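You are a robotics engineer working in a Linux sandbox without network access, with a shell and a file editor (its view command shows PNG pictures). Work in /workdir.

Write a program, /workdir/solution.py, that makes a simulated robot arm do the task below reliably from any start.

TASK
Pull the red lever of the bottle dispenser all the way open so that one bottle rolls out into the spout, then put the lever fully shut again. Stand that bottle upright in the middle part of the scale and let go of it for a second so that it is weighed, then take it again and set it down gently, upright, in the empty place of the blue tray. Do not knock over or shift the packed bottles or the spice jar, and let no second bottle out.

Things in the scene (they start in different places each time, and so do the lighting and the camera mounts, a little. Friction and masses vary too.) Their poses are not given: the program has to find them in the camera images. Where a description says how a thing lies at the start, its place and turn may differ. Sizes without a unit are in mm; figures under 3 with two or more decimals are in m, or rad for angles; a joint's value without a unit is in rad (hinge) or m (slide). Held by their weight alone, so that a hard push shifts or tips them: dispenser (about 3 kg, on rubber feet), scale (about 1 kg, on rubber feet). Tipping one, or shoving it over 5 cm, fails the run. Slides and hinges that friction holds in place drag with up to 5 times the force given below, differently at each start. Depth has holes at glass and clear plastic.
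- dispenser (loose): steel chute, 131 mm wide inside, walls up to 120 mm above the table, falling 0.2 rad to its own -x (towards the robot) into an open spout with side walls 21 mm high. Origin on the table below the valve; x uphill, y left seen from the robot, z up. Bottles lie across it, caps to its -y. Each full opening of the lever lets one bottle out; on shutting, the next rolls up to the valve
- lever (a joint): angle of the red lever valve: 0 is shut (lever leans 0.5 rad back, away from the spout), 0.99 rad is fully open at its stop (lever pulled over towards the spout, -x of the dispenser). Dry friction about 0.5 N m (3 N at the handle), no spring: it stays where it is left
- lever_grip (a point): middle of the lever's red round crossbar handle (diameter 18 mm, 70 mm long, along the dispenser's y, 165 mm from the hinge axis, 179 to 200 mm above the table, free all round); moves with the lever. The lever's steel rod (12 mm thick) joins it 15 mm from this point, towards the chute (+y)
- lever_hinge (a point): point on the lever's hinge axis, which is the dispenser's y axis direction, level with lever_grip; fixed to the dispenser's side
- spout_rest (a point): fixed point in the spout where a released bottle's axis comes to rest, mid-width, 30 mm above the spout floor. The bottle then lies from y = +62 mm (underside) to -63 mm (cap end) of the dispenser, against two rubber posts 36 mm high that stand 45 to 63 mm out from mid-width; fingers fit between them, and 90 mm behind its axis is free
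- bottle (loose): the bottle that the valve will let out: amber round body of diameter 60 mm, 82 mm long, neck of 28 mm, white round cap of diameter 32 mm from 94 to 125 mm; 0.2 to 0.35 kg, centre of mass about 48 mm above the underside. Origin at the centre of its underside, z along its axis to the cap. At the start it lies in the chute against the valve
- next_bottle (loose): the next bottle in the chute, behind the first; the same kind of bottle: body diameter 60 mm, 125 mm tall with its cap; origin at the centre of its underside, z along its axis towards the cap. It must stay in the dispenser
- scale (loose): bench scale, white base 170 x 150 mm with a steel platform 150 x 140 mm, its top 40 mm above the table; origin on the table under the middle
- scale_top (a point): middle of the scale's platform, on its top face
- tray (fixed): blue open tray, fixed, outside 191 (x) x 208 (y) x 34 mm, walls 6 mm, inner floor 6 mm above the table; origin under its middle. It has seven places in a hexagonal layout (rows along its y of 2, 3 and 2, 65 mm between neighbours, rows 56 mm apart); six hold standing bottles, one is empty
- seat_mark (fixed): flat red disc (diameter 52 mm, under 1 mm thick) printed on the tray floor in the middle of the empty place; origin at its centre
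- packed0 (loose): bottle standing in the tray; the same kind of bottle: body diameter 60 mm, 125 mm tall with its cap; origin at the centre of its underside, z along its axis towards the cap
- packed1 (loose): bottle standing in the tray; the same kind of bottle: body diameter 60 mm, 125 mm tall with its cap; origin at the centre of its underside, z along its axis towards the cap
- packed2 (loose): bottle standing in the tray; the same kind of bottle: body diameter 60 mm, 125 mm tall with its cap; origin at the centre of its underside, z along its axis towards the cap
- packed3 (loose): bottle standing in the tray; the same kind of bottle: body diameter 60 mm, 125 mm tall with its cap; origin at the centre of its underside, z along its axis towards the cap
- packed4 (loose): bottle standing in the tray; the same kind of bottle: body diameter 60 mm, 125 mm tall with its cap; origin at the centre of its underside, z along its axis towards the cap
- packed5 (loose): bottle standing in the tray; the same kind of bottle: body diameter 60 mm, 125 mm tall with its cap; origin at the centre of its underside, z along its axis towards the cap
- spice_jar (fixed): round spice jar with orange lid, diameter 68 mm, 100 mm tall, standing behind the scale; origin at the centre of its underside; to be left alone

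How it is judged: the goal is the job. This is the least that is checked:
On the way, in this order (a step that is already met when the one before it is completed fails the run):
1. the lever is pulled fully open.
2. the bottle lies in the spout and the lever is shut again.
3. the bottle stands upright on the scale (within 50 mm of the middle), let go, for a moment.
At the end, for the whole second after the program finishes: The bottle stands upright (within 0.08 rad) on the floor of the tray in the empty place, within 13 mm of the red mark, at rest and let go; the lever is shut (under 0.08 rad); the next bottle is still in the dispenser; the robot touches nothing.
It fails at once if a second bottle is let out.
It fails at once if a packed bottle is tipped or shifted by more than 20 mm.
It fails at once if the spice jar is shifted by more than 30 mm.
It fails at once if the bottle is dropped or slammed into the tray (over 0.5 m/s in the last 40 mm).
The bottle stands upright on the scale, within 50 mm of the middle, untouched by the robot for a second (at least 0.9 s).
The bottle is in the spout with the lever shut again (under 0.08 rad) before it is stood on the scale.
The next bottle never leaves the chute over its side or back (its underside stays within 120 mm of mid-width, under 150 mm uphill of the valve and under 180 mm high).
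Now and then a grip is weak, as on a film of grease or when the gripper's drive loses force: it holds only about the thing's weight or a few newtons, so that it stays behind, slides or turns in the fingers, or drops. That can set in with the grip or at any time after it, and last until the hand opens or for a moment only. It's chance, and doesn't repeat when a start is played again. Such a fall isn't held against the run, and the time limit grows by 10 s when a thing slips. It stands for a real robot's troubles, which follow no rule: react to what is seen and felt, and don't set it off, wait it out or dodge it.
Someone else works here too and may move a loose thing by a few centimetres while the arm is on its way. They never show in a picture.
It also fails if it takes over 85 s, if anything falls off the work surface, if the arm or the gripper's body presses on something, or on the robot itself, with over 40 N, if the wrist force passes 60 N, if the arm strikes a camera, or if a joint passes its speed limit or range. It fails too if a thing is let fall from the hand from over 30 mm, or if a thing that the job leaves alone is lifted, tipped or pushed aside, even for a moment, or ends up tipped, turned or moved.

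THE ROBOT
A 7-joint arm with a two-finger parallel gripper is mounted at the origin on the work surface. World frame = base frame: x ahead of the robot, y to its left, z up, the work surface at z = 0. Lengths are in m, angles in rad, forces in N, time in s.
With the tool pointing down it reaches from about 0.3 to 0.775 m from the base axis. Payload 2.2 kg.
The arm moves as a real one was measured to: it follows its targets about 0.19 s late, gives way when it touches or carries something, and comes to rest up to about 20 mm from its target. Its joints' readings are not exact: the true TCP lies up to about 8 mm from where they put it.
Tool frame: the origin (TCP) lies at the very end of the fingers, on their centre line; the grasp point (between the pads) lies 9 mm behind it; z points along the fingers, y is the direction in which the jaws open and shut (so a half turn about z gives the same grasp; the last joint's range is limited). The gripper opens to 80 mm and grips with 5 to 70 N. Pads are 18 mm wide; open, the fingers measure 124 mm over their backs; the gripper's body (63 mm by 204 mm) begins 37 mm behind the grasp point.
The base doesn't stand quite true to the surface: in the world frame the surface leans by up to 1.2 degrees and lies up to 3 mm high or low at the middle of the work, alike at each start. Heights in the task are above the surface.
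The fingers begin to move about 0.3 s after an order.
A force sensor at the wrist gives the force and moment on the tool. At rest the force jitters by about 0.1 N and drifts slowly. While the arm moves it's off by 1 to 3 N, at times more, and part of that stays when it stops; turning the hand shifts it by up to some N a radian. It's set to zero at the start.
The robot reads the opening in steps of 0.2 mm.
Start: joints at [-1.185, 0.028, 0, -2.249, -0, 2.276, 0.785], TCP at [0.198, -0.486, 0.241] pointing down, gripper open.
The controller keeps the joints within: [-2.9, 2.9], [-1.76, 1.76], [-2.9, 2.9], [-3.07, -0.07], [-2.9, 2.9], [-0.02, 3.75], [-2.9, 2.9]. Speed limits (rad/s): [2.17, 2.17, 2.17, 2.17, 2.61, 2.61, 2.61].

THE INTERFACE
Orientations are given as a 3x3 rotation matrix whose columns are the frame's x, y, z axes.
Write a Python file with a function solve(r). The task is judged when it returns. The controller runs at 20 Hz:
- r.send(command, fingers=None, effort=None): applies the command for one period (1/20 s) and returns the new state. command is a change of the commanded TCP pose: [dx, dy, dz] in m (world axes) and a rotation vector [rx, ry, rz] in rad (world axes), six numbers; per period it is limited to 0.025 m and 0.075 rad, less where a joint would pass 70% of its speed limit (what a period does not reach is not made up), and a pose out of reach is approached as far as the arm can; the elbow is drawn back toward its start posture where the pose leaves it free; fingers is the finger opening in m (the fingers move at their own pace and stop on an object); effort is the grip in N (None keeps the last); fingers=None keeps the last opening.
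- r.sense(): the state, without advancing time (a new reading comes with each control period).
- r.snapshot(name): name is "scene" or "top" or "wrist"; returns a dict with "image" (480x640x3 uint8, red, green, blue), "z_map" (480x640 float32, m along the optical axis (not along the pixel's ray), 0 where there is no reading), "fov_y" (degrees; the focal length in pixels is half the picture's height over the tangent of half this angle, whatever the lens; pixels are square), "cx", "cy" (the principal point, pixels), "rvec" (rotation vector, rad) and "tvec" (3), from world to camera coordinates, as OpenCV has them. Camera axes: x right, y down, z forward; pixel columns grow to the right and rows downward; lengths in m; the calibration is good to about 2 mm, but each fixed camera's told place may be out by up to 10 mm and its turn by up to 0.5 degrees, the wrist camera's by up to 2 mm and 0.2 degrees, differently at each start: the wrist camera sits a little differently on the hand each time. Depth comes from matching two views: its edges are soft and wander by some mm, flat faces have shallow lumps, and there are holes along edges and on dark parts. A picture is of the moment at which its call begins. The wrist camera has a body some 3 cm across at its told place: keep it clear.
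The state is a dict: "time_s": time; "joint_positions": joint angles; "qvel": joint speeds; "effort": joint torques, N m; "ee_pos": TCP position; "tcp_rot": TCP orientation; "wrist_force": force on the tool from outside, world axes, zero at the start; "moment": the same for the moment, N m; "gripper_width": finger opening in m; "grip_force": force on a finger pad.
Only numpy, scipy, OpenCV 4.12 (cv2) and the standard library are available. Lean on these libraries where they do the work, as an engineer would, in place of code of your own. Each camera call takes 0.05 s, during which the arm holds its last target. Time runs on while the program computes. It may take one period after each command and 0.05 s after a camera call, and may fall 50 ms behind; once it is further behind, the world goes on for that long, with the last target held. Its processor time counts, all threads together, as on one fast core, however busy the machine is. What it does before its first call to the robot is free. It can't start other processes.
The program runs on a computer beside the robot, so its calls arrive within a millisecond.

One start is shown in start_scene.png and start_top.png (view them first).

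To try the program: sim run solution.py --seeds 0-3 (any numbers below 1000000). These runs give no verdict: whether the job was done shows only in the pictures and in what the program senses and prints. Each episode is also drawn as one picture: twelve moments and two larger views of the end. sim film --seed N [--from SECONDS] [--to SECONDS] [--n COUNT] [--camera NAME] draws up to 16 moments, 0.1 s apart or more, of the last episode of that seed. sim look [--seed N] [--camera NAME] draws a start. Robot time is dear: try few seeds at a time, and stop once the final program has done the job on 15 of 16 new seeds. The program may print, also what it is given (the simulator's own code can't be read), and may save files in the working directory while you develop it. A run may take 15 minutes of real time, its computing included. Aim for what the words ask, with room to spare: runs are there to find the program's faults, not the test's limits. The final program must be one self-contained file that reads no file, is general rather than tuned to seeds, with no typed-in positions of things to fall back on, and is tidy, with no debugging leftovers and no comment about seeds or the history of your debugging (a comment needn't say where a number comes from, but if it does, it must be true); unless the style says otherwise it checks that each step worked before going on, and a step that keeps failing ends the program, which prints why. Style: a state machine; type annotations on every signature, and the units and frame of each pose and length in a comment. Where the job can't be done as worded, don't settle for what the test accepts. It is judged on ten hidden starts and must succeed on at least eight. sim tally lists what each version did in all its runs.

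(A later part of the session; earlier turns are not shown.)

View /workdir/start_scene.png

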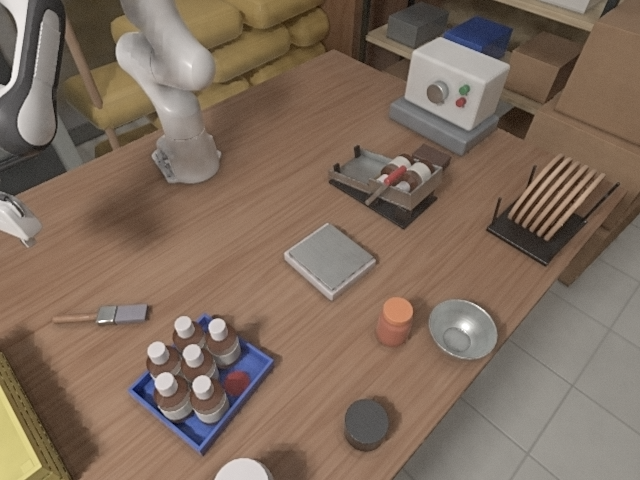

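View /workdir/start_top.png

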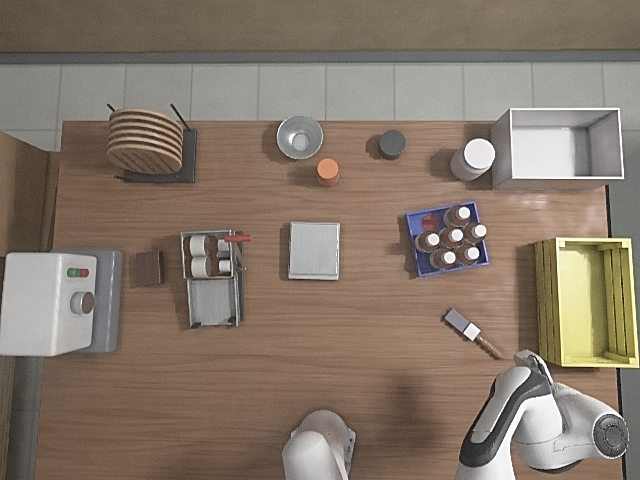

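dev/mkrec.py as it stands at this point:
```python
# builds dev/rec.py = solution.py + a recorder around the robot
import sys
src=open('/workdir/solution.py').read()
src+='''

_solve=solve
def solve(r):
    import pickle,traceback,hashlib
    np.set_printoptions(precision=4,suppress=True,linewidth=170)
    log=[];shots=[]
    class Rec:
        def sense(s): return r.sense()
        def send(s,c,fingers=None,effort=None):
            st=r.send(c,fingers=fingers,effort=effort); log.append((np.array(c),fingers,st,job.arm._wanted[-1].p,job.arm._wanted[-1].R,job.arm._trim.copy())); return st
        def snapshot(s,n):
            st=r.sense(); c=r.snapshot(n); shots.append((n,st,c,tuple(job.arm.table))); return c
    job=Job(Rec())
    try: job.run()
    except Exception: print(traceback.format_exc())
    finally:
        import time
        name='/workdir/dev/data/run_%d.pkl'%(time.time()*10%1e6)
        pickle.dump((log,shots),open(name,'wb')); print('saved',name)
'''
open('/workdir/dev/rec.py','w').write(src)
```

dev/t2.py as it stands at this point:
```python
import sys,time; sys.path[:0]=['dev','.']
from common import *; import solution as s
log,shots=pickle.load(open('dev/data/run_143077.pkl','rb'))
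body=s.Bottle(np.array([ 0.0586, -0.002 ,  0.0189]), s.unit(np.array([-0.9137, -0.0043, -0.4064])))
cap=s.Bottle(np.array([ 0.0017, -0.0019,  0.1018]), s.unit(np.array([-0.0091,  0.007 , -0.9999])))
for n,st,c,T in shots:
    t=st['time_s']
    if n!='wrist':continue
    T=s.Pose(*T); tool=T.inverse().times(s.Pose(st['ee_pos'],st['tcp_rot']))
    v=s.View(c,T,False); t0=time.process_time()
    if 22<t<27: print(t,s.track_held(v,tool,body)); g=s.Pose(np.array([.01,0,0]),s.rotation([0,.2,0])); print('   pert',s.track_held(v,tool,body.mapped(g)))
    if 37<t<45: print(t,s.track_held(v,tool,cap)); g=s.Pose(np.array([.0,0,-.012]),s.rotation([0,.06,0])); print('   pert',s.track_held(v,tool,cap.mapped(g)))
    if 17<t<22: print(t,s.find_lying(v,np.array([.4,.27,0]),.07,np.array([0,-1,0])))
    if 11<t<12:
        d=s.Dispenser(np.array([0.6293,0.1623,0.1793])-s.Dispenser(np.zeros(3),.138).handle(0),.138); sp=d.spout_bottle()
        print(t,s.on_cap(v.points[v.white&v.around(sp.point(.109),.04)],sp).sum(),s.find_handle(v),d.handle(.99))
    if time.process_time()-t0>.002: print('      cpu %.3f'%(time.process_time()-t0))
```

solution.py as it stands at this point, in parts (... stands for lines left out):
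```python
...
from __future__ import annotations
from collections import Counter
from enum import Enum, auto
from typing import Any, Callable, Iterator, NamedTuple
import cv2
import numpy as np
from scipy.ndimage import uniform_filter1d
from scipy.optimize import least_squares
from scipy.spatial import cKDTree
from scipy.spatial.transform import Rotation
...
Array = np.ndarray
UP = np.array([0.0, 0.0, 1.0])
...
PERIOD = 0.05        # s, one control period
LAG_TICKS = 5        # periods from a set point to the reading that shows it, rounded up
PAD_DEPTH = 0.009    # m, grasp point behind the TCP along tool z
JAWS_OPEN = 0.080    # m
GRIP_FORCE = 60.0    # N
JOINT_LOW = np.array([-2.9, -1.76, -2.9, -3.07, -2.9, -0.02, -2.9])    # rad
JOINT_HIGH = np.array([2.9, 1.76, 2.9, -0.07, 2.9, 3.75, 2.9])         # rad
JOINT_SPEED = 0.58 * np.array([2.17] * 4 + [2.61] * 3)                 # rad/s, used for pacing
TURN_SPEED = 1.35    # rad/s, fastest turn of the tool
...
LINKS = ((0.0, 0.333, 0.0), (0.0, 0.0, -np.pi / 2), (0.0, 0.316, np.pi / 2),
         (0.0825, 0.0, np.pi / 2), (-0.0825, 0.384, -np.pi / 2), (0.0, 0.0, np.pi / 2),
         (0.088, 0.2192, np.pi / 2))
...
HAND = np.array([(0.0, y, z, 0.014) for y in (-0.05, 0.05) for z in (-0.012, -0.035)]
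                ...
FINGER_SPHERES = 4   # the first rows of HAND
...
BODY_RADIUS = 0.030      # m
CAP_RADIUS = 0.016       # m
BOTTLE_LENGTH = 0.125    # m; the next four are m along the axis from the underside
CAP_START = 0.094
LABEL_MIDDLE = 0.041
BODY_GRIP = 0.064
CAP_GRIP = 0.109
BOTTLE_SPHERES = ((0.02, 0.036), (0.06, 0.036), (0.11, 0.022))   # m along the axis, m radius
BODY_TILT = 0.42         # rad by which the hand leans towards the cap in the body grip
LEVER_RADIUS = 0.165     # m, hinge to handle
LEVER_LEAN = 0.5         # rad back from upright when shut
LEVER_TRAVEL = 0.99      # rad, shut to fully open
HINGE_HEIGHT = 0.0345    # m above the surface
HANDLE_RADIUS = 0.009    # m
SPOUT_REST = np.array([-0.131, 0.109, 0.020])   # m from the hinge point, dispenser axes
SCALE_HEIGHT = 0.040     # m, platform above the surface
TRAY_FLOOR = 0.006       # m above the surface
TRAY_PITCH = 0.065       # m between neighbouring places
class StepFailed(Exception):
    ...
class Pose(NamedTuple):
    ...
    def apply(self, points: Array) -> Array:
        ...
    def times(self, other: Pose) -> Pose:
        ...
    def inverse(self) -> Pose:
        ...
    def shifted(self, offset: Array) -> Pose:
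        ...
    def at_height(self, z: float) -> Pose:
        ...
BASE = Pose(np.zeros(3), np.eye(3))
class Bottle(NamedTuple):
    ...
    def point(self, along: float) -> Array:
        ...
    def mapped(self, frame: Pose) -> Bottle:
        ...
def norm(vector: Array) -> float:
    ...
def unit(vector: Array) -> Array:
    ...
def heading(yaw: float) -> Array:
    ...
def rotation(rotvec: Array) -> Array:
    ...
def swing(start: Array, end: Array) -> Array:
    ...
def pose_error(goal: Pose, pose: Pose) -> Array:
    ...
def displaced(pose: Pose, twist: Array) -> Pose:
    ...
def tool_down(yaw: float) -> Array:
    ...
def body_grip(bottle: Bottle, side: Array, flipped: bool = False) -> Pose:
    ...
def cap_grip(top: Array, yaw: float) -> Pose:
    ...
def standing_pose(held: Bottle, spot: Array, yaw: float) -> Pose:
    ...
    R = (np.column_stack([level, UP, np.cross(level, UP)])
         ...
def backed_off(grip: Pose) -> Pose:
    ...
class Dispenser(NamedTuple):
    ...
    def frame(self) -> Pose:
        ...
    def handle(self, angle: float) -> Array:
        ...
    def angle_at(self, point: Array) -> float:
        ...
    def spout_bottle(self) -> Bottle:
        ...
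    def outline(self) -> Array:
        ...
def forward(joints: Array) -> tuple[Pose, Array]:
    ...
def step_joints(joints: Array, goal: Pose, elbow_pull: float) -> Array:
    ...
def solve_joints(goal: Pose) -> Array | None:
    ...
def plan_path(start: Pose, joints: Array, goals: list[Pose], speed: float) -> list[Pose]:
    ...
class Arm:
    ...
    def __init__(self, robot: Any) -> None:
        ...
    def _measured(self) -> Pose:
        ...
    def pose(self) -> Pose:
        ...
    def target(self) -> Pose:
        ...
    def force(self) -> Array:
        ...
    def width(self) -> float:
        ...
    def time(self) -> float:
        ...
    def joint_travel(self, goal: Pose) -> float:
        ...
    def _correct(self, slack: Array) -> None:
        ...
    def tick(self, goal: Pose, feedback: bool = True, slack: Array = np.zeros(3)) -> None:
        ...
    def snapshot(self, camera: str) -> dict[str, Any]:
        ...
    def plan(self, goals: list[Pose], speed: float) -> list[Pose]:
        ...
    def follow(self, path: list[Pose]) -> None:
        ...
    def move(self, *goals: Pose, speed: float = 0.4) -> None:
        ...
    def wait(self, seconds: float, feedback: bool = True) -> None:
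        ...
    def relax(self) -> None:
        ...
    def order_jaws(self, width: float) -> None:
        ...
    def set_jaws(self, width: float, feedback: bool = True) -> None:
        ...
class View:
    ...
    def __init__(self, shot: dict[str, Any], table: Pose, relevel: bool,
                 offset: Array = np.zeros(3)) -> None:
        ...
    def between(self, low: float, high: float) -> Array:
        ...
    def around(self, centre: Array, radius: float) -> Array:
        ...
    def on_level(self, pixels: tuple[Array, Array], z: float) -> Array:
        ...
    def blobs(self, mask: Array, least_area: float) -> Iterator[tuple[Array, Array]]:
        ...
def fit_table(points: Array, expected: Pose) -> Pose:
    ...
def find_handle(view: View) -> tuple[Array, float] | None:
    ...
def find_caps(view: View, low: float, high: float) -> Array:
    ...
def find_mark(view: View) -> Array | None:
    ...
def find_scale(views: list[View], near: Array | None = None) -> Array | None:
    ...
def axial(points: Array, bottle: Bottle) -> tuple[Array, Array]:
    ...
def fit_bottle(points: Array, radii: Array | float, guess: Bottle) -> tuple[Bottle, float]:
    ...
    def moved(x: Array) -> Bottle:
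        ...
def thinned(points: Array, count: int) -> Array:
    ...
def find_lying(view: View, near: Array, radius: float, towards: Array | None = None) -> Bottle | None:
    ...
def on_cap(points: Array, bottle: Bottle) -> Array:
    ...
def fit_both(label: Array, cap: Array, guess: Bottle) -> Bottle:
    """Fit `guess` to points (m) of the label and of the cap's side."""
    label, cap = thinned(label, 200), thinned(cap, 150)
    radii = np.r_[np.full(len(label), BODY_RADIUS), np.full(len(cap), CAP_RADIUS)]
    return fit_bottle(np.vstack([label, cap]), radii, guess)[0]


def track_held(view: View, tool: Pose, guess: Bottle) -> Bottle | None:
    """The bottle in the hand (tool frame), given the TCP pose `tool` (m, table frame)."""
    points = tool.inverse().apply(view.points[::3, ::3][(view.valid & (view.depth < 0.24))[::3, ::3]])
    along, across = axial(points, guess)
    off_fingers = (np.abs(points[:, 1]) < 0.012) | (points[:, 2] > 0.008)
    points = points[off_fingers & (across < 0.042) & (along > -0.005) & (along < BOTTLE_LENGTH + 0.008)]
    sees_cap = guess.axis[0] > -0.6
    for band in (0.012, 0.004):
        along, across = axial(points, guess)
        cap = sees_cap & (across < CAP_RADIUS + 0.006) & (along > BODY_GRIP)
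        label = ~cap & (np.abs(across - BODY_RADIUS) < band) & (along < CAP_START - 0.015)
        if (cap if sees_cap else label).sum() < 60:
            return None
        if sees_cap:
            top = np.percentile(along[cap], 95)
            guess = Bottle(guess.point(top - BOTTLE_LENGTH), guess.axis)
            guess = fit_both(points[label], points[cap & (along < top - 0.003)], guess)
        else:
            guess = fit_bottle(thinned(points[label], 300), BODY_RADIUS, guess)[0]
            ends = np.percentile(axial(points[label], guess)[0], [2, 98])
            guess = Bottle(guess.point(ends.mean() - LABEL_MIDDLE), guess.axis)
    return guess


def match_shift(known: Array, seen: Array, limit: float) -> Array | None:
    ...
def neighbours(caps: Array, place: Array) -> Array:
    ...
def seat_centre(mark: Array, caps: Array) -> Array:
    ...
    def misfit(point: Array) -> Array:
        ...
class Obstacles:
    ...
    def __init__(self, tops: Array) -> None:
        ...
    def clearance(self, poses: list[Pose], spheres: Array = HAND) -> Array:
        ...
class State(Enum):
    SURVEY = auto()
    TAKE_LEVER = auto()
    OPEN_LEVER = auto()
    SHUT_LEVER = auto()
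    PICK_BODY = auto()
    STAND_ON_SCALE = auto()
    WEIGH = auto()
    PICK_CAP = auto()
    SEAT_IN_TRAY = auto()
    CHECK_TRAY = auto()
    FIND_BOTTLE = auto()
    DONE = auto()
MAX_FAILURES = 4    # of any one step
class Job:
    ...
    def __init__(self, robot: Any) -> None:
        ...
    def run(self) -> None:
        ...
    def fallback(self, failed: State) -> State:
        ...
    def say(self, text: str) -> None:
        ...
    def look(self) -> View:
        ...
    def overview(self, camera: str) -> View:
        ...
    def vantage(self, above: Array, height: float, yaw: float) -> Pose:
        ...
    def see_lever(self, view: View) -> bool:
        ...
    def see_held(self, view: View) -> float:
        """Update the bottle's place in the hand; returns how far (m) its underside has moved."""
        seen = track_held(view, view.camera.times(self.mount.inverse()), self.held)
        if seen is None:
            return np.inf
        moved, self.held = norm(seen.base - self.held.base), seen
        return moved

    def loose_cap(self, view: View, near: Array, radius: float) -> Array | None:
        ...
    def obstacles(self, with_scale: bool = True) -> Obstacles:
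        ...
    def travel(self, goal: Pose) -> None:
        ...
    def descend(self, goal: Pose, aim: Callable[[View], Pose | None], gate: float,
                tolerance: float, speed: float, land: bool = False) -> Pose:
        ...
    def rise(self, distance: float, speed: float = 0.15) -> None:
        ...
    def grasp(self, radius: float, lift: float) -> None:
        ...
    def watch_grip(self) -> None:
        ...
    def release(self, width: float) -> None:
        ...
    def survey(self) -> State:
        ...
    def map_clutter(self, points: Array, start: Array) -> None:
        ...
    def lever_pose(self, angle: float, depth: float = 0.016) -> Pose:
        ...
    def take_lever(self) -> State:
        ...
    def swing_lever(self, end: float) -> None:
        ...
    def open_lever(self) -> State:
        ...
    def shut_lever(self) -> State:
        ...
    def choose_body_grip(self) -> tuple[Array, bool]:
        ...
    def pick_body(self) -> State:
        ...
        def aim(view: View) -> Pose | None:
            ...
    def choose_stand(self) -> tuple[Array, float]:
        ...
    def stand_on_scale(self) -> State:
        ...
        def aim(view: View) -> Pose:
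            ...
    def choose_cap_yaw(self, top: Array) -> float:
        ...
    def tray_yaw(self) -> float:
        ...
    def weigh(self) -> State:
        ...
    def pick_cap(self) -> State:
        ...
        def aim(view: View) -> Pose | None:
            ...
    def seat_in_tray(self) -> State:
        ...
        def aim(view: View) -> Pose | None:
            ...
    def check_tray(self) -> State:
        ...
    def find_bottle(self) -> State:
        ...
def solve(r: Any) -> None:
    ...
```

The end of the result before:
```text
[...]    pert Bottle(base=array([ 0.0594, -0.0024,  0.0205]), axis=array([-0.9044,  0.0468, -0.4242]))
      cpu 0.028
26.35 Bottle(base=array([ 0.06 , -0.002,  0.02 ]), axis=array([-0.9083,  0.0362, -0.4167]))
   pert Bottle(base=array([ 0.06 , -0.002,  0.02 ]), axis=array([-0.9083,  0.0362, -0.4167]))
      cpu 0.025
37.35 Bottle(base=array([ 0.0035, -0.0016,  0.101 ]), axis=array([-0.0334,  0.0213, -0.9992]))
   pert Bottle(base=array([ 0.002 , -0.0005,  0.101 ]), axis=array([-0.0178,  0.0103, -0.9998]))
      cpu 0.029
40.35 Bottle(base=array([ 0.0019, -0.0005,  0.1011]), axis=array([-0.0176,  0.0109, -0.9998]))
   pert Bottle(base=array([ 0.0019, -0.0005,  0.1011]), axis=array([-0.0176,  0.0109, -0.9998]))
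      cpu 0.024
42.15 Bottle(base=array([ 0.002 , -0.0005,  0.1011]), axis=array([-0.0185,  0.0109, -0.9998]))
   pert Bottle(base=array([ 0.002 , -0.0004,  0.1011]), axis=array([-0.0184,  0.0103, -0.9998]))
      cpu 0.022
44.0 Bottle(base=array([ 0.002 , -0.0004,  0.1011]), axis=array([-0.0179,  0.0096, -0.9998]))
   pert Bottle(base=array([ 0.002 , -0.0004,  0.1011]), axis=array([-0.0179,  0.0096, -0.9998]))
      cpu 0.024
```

```bash
cd /workdir; python3 - <<'EOF'
s=open('solution.py').read()
def rep(a,b):
    global s
    assert s.count(a)==1,(a,s.count(a)); s=s.replace(a,b)
rep('''def track_held(view: View, tool: Pose, guess: Bottle) -> Bottle | None:
    """The bottle in the hand (tool frame), given the TCP pose `tool` (m, table frame)."""''','''def track_held(view: View, tool: Pose, opening: float, guess: Bottle) -> Bottle | None:
    """The bottle (tool frame) between jaws `opening` m apart, the TCP at `tool` (m, table frame)."""''')
rep("(np.abs(points[:, 1]) < 0.012)","(np.abs(points[:, 1]) < opening / 2 - 0.004)")
rep("self.mount.inverse()), self.held)","self.mount.inverse()), self.arm.width, self.held)")
open('solution.py','w').write(s)
EOF
sed -i 's/track_held(v,tool,/track_held(v,tool,st["gripper_width"],/g' dev/t2.py; python3 dev/t2.py | grep -E '^2[26]'; python3 dev/mkrec.py; time sim run dev/rec.py --seeds 2-4
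```

```text
22.15 Bottle(base=array([ 0.0636, -0.0035,  0.0221]), axis=array([-0.9044,  0.0651, -0.4218]))
22.85 Bottle(base=array([ 0.0594, -0.0018,  0.0205]), axis=array([-0.9049,  0.0323, -0.4244]))
26.35 Bottle(base=array([ 0.06  , -0.0019,  0.0199]), axis=array([-0.9088,  0.0354, -0.4157]))
seed 2: stopped at 40.59 s: the program stopped with an error, or used up its computing time (40.59 s, 0.34 s of it while the program computed)
  peaks (forces smoothed over 0.04 s; joint_speed as a share of its limit): {'wrist_N': 10.32, 'joint_speed': 0.62}
  printed:
    Traceback (most recent call last):
      File "/workdir/dev/rec.py", line 1270, in solve
        pickle.dump((log,shots),open(name,'wb')); print('saved',name)
        ~~~~~~~~~~~^^^^^^^^^^^^^^^^^^^^^^^^^^^^^
    OSError: [Errno 27] File too large
      0.0 s  SURVEY
      1.9 s  TAKE_LEVER
      5.9 s  OPEN_LEVER
      9.4 s  SHUT_LEVER
     13.7 s  PICK_BODY
     18.2 s  STAND_ON_SCALE
     24.6 s  landed [ 1.5051 -0.0134 -1.6552]
     26.0 s  WEIGH
     29.7 s  the bottle stands 11 mm from the scale's middle
     29.7 s  PICK_CAP
     32.8 s  moved 0.0011764533529935465 Bottle(base=array([-0.0008,  0.0002,  0.0975]), axis=array([-0.0073, -0.0014, -1.    ]))
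     32.8 s  SEAT_IN_TRAY
     34.3 s  shift [ 0.0034 -0.001   0.    ] Bottle(base=array([-0.0007,  0.0006,  0.0976]), axis=array([-0.0079, -0.0043, -1.    ])) [-0.0047  0.0042  0.1616]
     34.6 s  shift [ 0.0031 -0.0016  0.    ] Bottle(base=array([-0.0007,  0.0004,  0.0976]), axis=array([-0.008 , -0.0036, -1.    ])) [-0.0004 -0.0005  0.1578]
     34.9 s  shift [ 0.0035 -0.001   0.    ] Bottle(base=array([-0.0006,  0.0004,  0.0976]), axis=array([-0.0084, -0.0033, -1.    ])) [-0.0006  0.0028  0.1416]
     35.2 s  shift [ 0.0037 -0.0006  0.    ] Bottle(base=array([-0.0007,  0.0002,  0.0976]), axis=array([-0.0081, -0.0013, -1.    ])) [ 0.0055 -0.0023  0.1262]
     35.5 s  shift [ 0.0037 -0.      0.    ] Bottle(base=array([-0.0008,  0.0002,  0.0976]), axis=array([-0.0067, -0.0012, -1.    ])) [ 0.0033 -0.0012  0.1089]
     35.8 s  shift [0.0038 0.0005 0.    ] Bottle(base=array([-0.0007,  0.0004,  0.0976]), axis=array([-0.0087, -0.003 , -1.    ])) [ 0.004  -0.0001  0.0963]
     36.1 s  shift [0.004  0.0009 0.    ] Bottle(base=array([-0.0007,  0.0004,  0.0976]), axis=array([-0.0087, -0.003 , -1.    ])) [0.0038 0.0004 0.0787]
     36.4 s  shift [0.0038 0.0012 0.    ] Bottle(base=array([-0.0007,  0.0004,  0.0976]), axis=array([-0.0087, -0.003 , -1.    ])) [0.0042 0.0007 0.0621]
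     36.7 s  shift [0.0037 0.0015 0.    ] Bottle(base=array([-0.0007,  0.0004,  0.0976]), axis=array([-0.0087, -0.003 , -1.    ])) [0.0038 0.001  0.047 ]
     37.0 s  shift [0.0038 0.0021 0.    ] Bottle(base=array([-0.0007,  0.0004,  0.0976]), axis=array([-0.0087, -0.003 , -1.    ])) [0.0036 0.0014 0.0295]
     37.3 s  shift [0.0042 0.0024 0.    ] Bottle(base=array([-0.0007,  0.0004,  0.0976]), axis=array([-0.0087, -0.003 , -1.    ])) [0.0039 0.0018 0.0147]
     37.6 s  shift [0.0059 0.004  0.    ] Bottle(base=array([-0.0007,  0.0004,  0.0976]), axis=array([-0.0087, -0.003 , -1.    ])) [0.0041 0.0025 0.0037]
     37.9 s  shift [0.0046 0.0034 0.    ] Bottle(base=array([-0.0007,  0.0004,  0.0976]), axis=array([-0.0087, -0.003 , -1.    ])) [0.0065 0.0036 0.0018]
     38.1 s  landed [ 1.135  -0.1488 -0.4239]
     39.3 s  CHECK_TRAY
     40.6 s  the bottle stands 1.5 mm from its place's middle; the packed bottles in view have moved by up to 0.8 mm
     40.6 s  done
seed 3: stopped at 41.12 s: the program stopped with an error, or used up its computing time (41.12 s, 0.47 s of it while the program computed)
  peaks (forces smoothed over 0.04 s; joint_speed as a share of its limit): {'wrist_N': 13.18, 'joint_speed': 0.57}; upsets: ['scale was moved 25 mm at 2.8 s']
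  printed:
    Traceback (most recent call last):
      File "/workdir/dev/rec.py", line 1270, in solve
        pickle.dump((log,shots),open(name,'wb')); print('saved',name)
        ~~~~~~~~~~~^^^^^^^^^^^^^^^^^^^^^^^^^^^^^
    OSError: [Errno 27] File too large
      0.0 s  SURVEY
      1.9 s  TAKE_LEVER
      5.8 s  OPEN_LEVER
      9.2 s  SHUT_LEVER
     13.4 s  PICK_BODY
     17.9 s  STAND_ON_SCALE
     22.1 s  the scale has moved
     25.0 s  landed [ 0.7192  0.3852 -5.259 ]
     26.5 s  WEIGH
     30.0 s  the bottle stands 4 mm from the scale's middle
     30.0 s  PICK_CAP
     33.1 s  moved 0.0012768416023348028 Bottle(base=array([-0.0009, -0.0002,  0.0973]), axis=array([-0.0087,  0.0018, -1.    ]))
     33.1 s  SEAT_IN_TRAY
     34.9 s  shift [ 0.0027 -0.001   0.    ] Bottle(base=array([-0.001 , -0.0004,  0.0974]), axis=array([-0.0074,  0.0039, -1.    ])) [-0.009   0.0089  0.1626]
     35.2 s  shift [ 0.0024 -0.0012  0.    ] Bottle(base=array([-0.0008, -0.0003,  0.0973]), axis=array([-0.0083,  0.0027, -1.    ])) [0.     0.0022 0.16  ]
     35.5 s  shift [ 0.0031 -0.0002  0.    ] Bottle(base=array([-0.0009, -0.0004,  0.0974]), axis=array([-0.0084,  0.003 , -1.    ])) [ 0.0035 -0.0003  0.1401]
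     35.8 s  shift [0.003  0.0002 0.    ] Bottle(base=array([-0.0008, -0.0003,  0.0974]), axis=array([-0.0087,  0.0028, -1.    ])) [ 0.0042 -0.0036  0.1266]
     36.1 s  shift [0.0031 0.0009 0.    ] Bottle(base=array([-0.0008, -0.    ,  0.0973]), axis=array([-0.0081, -0.0011, -1.    ])) [ 0.002  -0.001   0.1093]
     36.4 s  shift [0.0033 0.0013 0.    ] Bottle(base=array([-0.0008, -0.    ,  0.0973]), axis=array([-0.0081, -0.0011, -1.    ])) [ 0.0034 -0.0006  0.0932]
     36.7 s  shift [0.0029 0.0012 0.    ] Bottle(base=array([-0.0008, -0.    ,  0.0973]), axis=array([-0.0081, -0.0011, -1.    ])) [0.0032 0.0009 0.0764]
     37.0 s  shift [0.0029 0.0017 0.    ] Bottle(base=array([-0.0008, -0.    ,  0.0973]), axis=array([-0.0081, -0.0011, -1.    ])) [0.0031 0.0009 0.0606]
     37.3 s  shift [0.003  0.0022 0.    ] Bottle(base=array([-0.0008, -0.    ,  0.0973]), axis=array([-0.0081, -0.0011, -1.    ])) [0.003  0.0015 0.0439]
     37.6 s  shift [0.003  0.0027 0.    ] Bottle(base=array([-0.0008, -0.    ,  0.0973]), axis=array([-0.0081, -0.0011, -1.    ])) [0.0033 0.0021 0.0277]
     37.9 s  shift [0.0037 0.003  0.    ] Bottle(base=array([-0.0008, -0.    ,  0.0973]), axis=array([-0.0081, -0.0011, -1.    ])) [0.0031 0.0026 0.0122]
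     38.2 s  shift [0.0057 0.0047 0.    ] Bottle(base=array([-0.0008, -0.    ,  0.0973]), axis=array([-0.0081, -0.0011, -1.    ])) [0.0033 0.0034 0.0023]
     38.5 s  shift [0.0044 0.0046 0.    ] Bottle(base=array([-0.0008, -0.    ,  0.0973]), axis=array([-0.0081, -0.0011, -1.    ])) [0.0062 0.0044 0.0004]
     38.7 s  landed [ 1.8422 -0.7656 -0.7796]
     39.9 s  CHECK_TRAY
     41.1 s  the bottle stands 2.3 mm from its place's middle; the packed bottles in view have moved by up to 1.2 mm
     41.1 s  done
seed 4: stopped at 41.36 s: the program stopped with an error, or used up its computing time (41.36 s, 0.36 s of it while the program computed)
  peaks (forces smoothed over 0.04 s; joint_speed as a share of its limit): {'wrist_N': 12.32, 'joint_speed': 0.58}
  printed:
    Traceback (most recent call last):
      File "/workdir/dev/rec.py", line 1270, in solve
        pickle.dump((log,shots),open(name,'wb')); print('saved',name)
        ~~~~~~~~~~~^^^^^^^^^^^^^^^^^^^^^^^^^^^^^
    OSError: [Errno 27] File too large
      0.0 s  SURVEY
      1.9 s  TAKE_LEVER
      5.9 s  OPEN_LEVER
      9.6 s  SHUT_LEVER
     13.9 s  PICK_BODY
     18.4 s  STAND_ON_SCALE
     24.8 s  landed [ 0.7902  0.4788 -2.9625]
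     26.2 s  WEIGH
     29.8 s  the bottle stands 8 mm from the scale's middle
     29.8 s  PICK_CAP
     33.0 s  moved 0.0011742321984574613 Bottle(base=array([-0.0008,  0.0002,  0.0971]), axis=array([-0.0073, -0.002 , -1.    ]))
     33.0 s  SEAT_IN_TRAY
     35.2 s  shift [ 0.0002 -0.0018  0.    ] Bottle(base=array([-0.0008,  0.0003,  0.0971]), axis=array([-0.0069, -0.0032, -1.    ])) [-0.0101 -0.0011  0.1609]
     35.5 s  shift [ 0.0002 -0.0021  0.    ] Bottle(base=array([-0.0008,  0.0001,  0.0971]), axis=array([-0.0067, -0.0018, -1.    ])) [ 0.0023 -0.0003  0.1597]
     35.8 s  shift [ 0.0004 -0.0016  0.    ] Bottle(base=array([-0.0007,  0.0002,  0.0972]), axis=array([-0.0071, -0.0024, -1.    ])) [-0.0005  0.002   0.1462]
     36.1 s  shift [ 0.0007 -0.0009  0.    ] Bottle(base=array([-0.0007,  0.0002,  0.0972]), axis=array([-0.0079, -0.0026, -1.    ])) [ 0.0015 -0.0016  0.1247]
     36.4 s  shift [ 0.0008 -0.0006  0.    ] Bottle(base=array([-0.0007,  0.0002,  0.0971]), axis=array([-0.0076, -0.0028, -1.    ])) [-0.0002 -0.0004  0.1132]
     36.7 s  shift [ 0.0008 -0.      0.    ] Bottle(base=array([-0.0007,  0.0002,  0.0971]), axis=array([-0.0076, -0.0028, -1.    ])) [0.0005 0.0002 0.0933]
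     37.0 s  shift [0.0006 0.0004 0.    ] Bottle(base=array([-0.0007,  0.0002,  0.0971]), axis=array([-0.0076, -0.0028, -1.    ])) [ 0.0009 -0.0003  0.0779]
     37.3 s  shift [0.0007 0.0008 0.    ] Bottle(base=array([-0.0007,  0.0002,  0.0971]), axis=array([-0.0076, -0.0028, -1.    ])) [0.0003 0.0005 0.0626]
     37.6 s  shift [0.0007 0.0013 0.    ] Bottle(base=array([-0.0007,  0.0002,  0.0971]), axis=array([-0.0076, -0.0028, -1.    ])) [0.0005 0.0008 0.0443]
     37.9 s  shift [0.0008 0.0017 0.    ] Bottle(base=array([-0.0007,  0.0002,  0.0971]), axis=array([-0.0076, -0.0028, -1.    ])) [0.0007 0.001  0.0301]
     38.2 s  shift [0.0018 0.0022 0.    ] Bottle(base=array([-0.0007,  0.0002,  0.0971]), axis=array([-0.0076, -0.0028, -1.    ])) [0.0005 0.0017 0.0125]
     38.5 s  shift [0.0056 0.0023 0.    ] Bottle(base=array([-0.0007,  0.0002,  0.0971]), axis=array([-0.0076, -0.0028, -1.    ])) [0.0018 0.0021 0.001 ]
     38.8 s  shift [0.0046 0.0027 0.    ] Bottle(base=array([-0.0007,  0.0002,  0.0971]), axis=array([-0.0076, -0.0028, -1.    ])) [ 0.0062  0.0011 -0.0025]
     38.9 s  landed [ 1.7382 -1.3238 -3.5705]
     40.1 s  CHECK_TRAY
     41.4 s  the bottle stands 3.6 mm from its place's middle; the packed bottles in view have moved by up to 1.1 mm
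     41.4 s  done
seed 2 drawn, picture: /workdir/pics/film_6_2.png
seed 3 drawn, picture: /workdir/pics/film_6_3.png
seed 4 drawn, picture: /workdir/pics/film_6_4.png
3 run

real	1m24.737s
user	0m0.026s
sys	0m0.008s
```

View /workdir/pics/film_6_4.png

```bash
cd /workdir; ls -la dev/data/*.pkl; sim film --seed 4 --from 17.5 --to 29 --n 16 --camera scene
```

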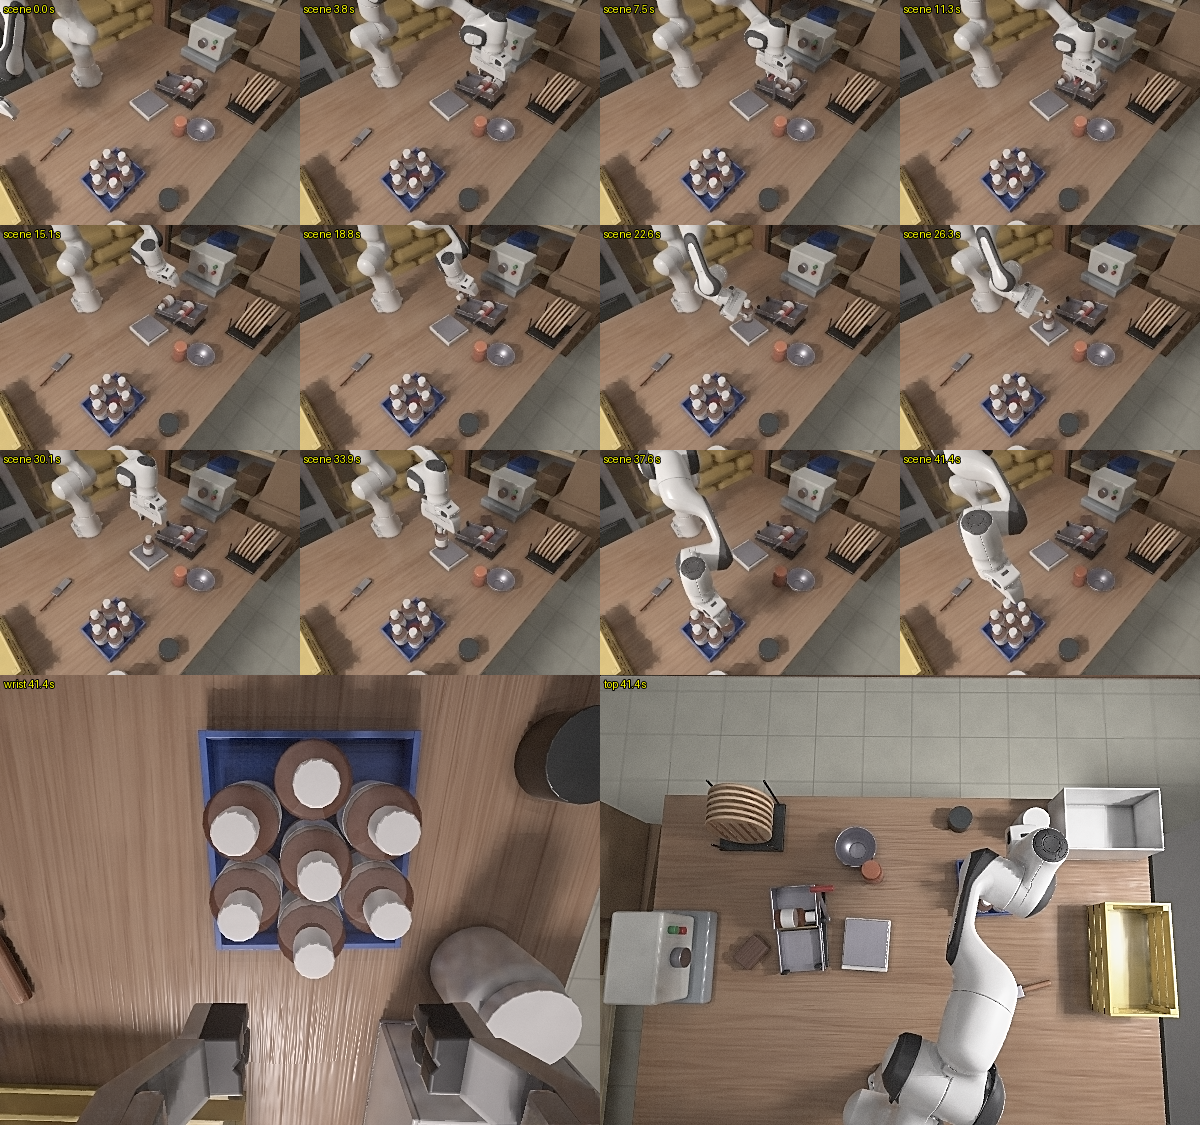

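```text
-rw-r--r-- 1 agent agent 23902375 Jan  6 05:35 dev/data/probe1.pkl
-rw-r--r-- 1 agent agent 65363253 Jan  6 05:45 dev/data/run_143077.pkl
-rw-r--r-- 1 agent agent 67108864 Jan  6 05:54 dev/data/run_148796.pkl
-rw-r--r-- 1 agent agent 67108864 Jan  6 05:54 dev/data/run_148808.pkl
-rw-r--r-- 1 agent agent 67108864 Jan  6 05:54 dev/data/run_148991.pkl
picture: /workdir/pics/part_0_4.png
```

View /workdir/pics/part_0_4.png

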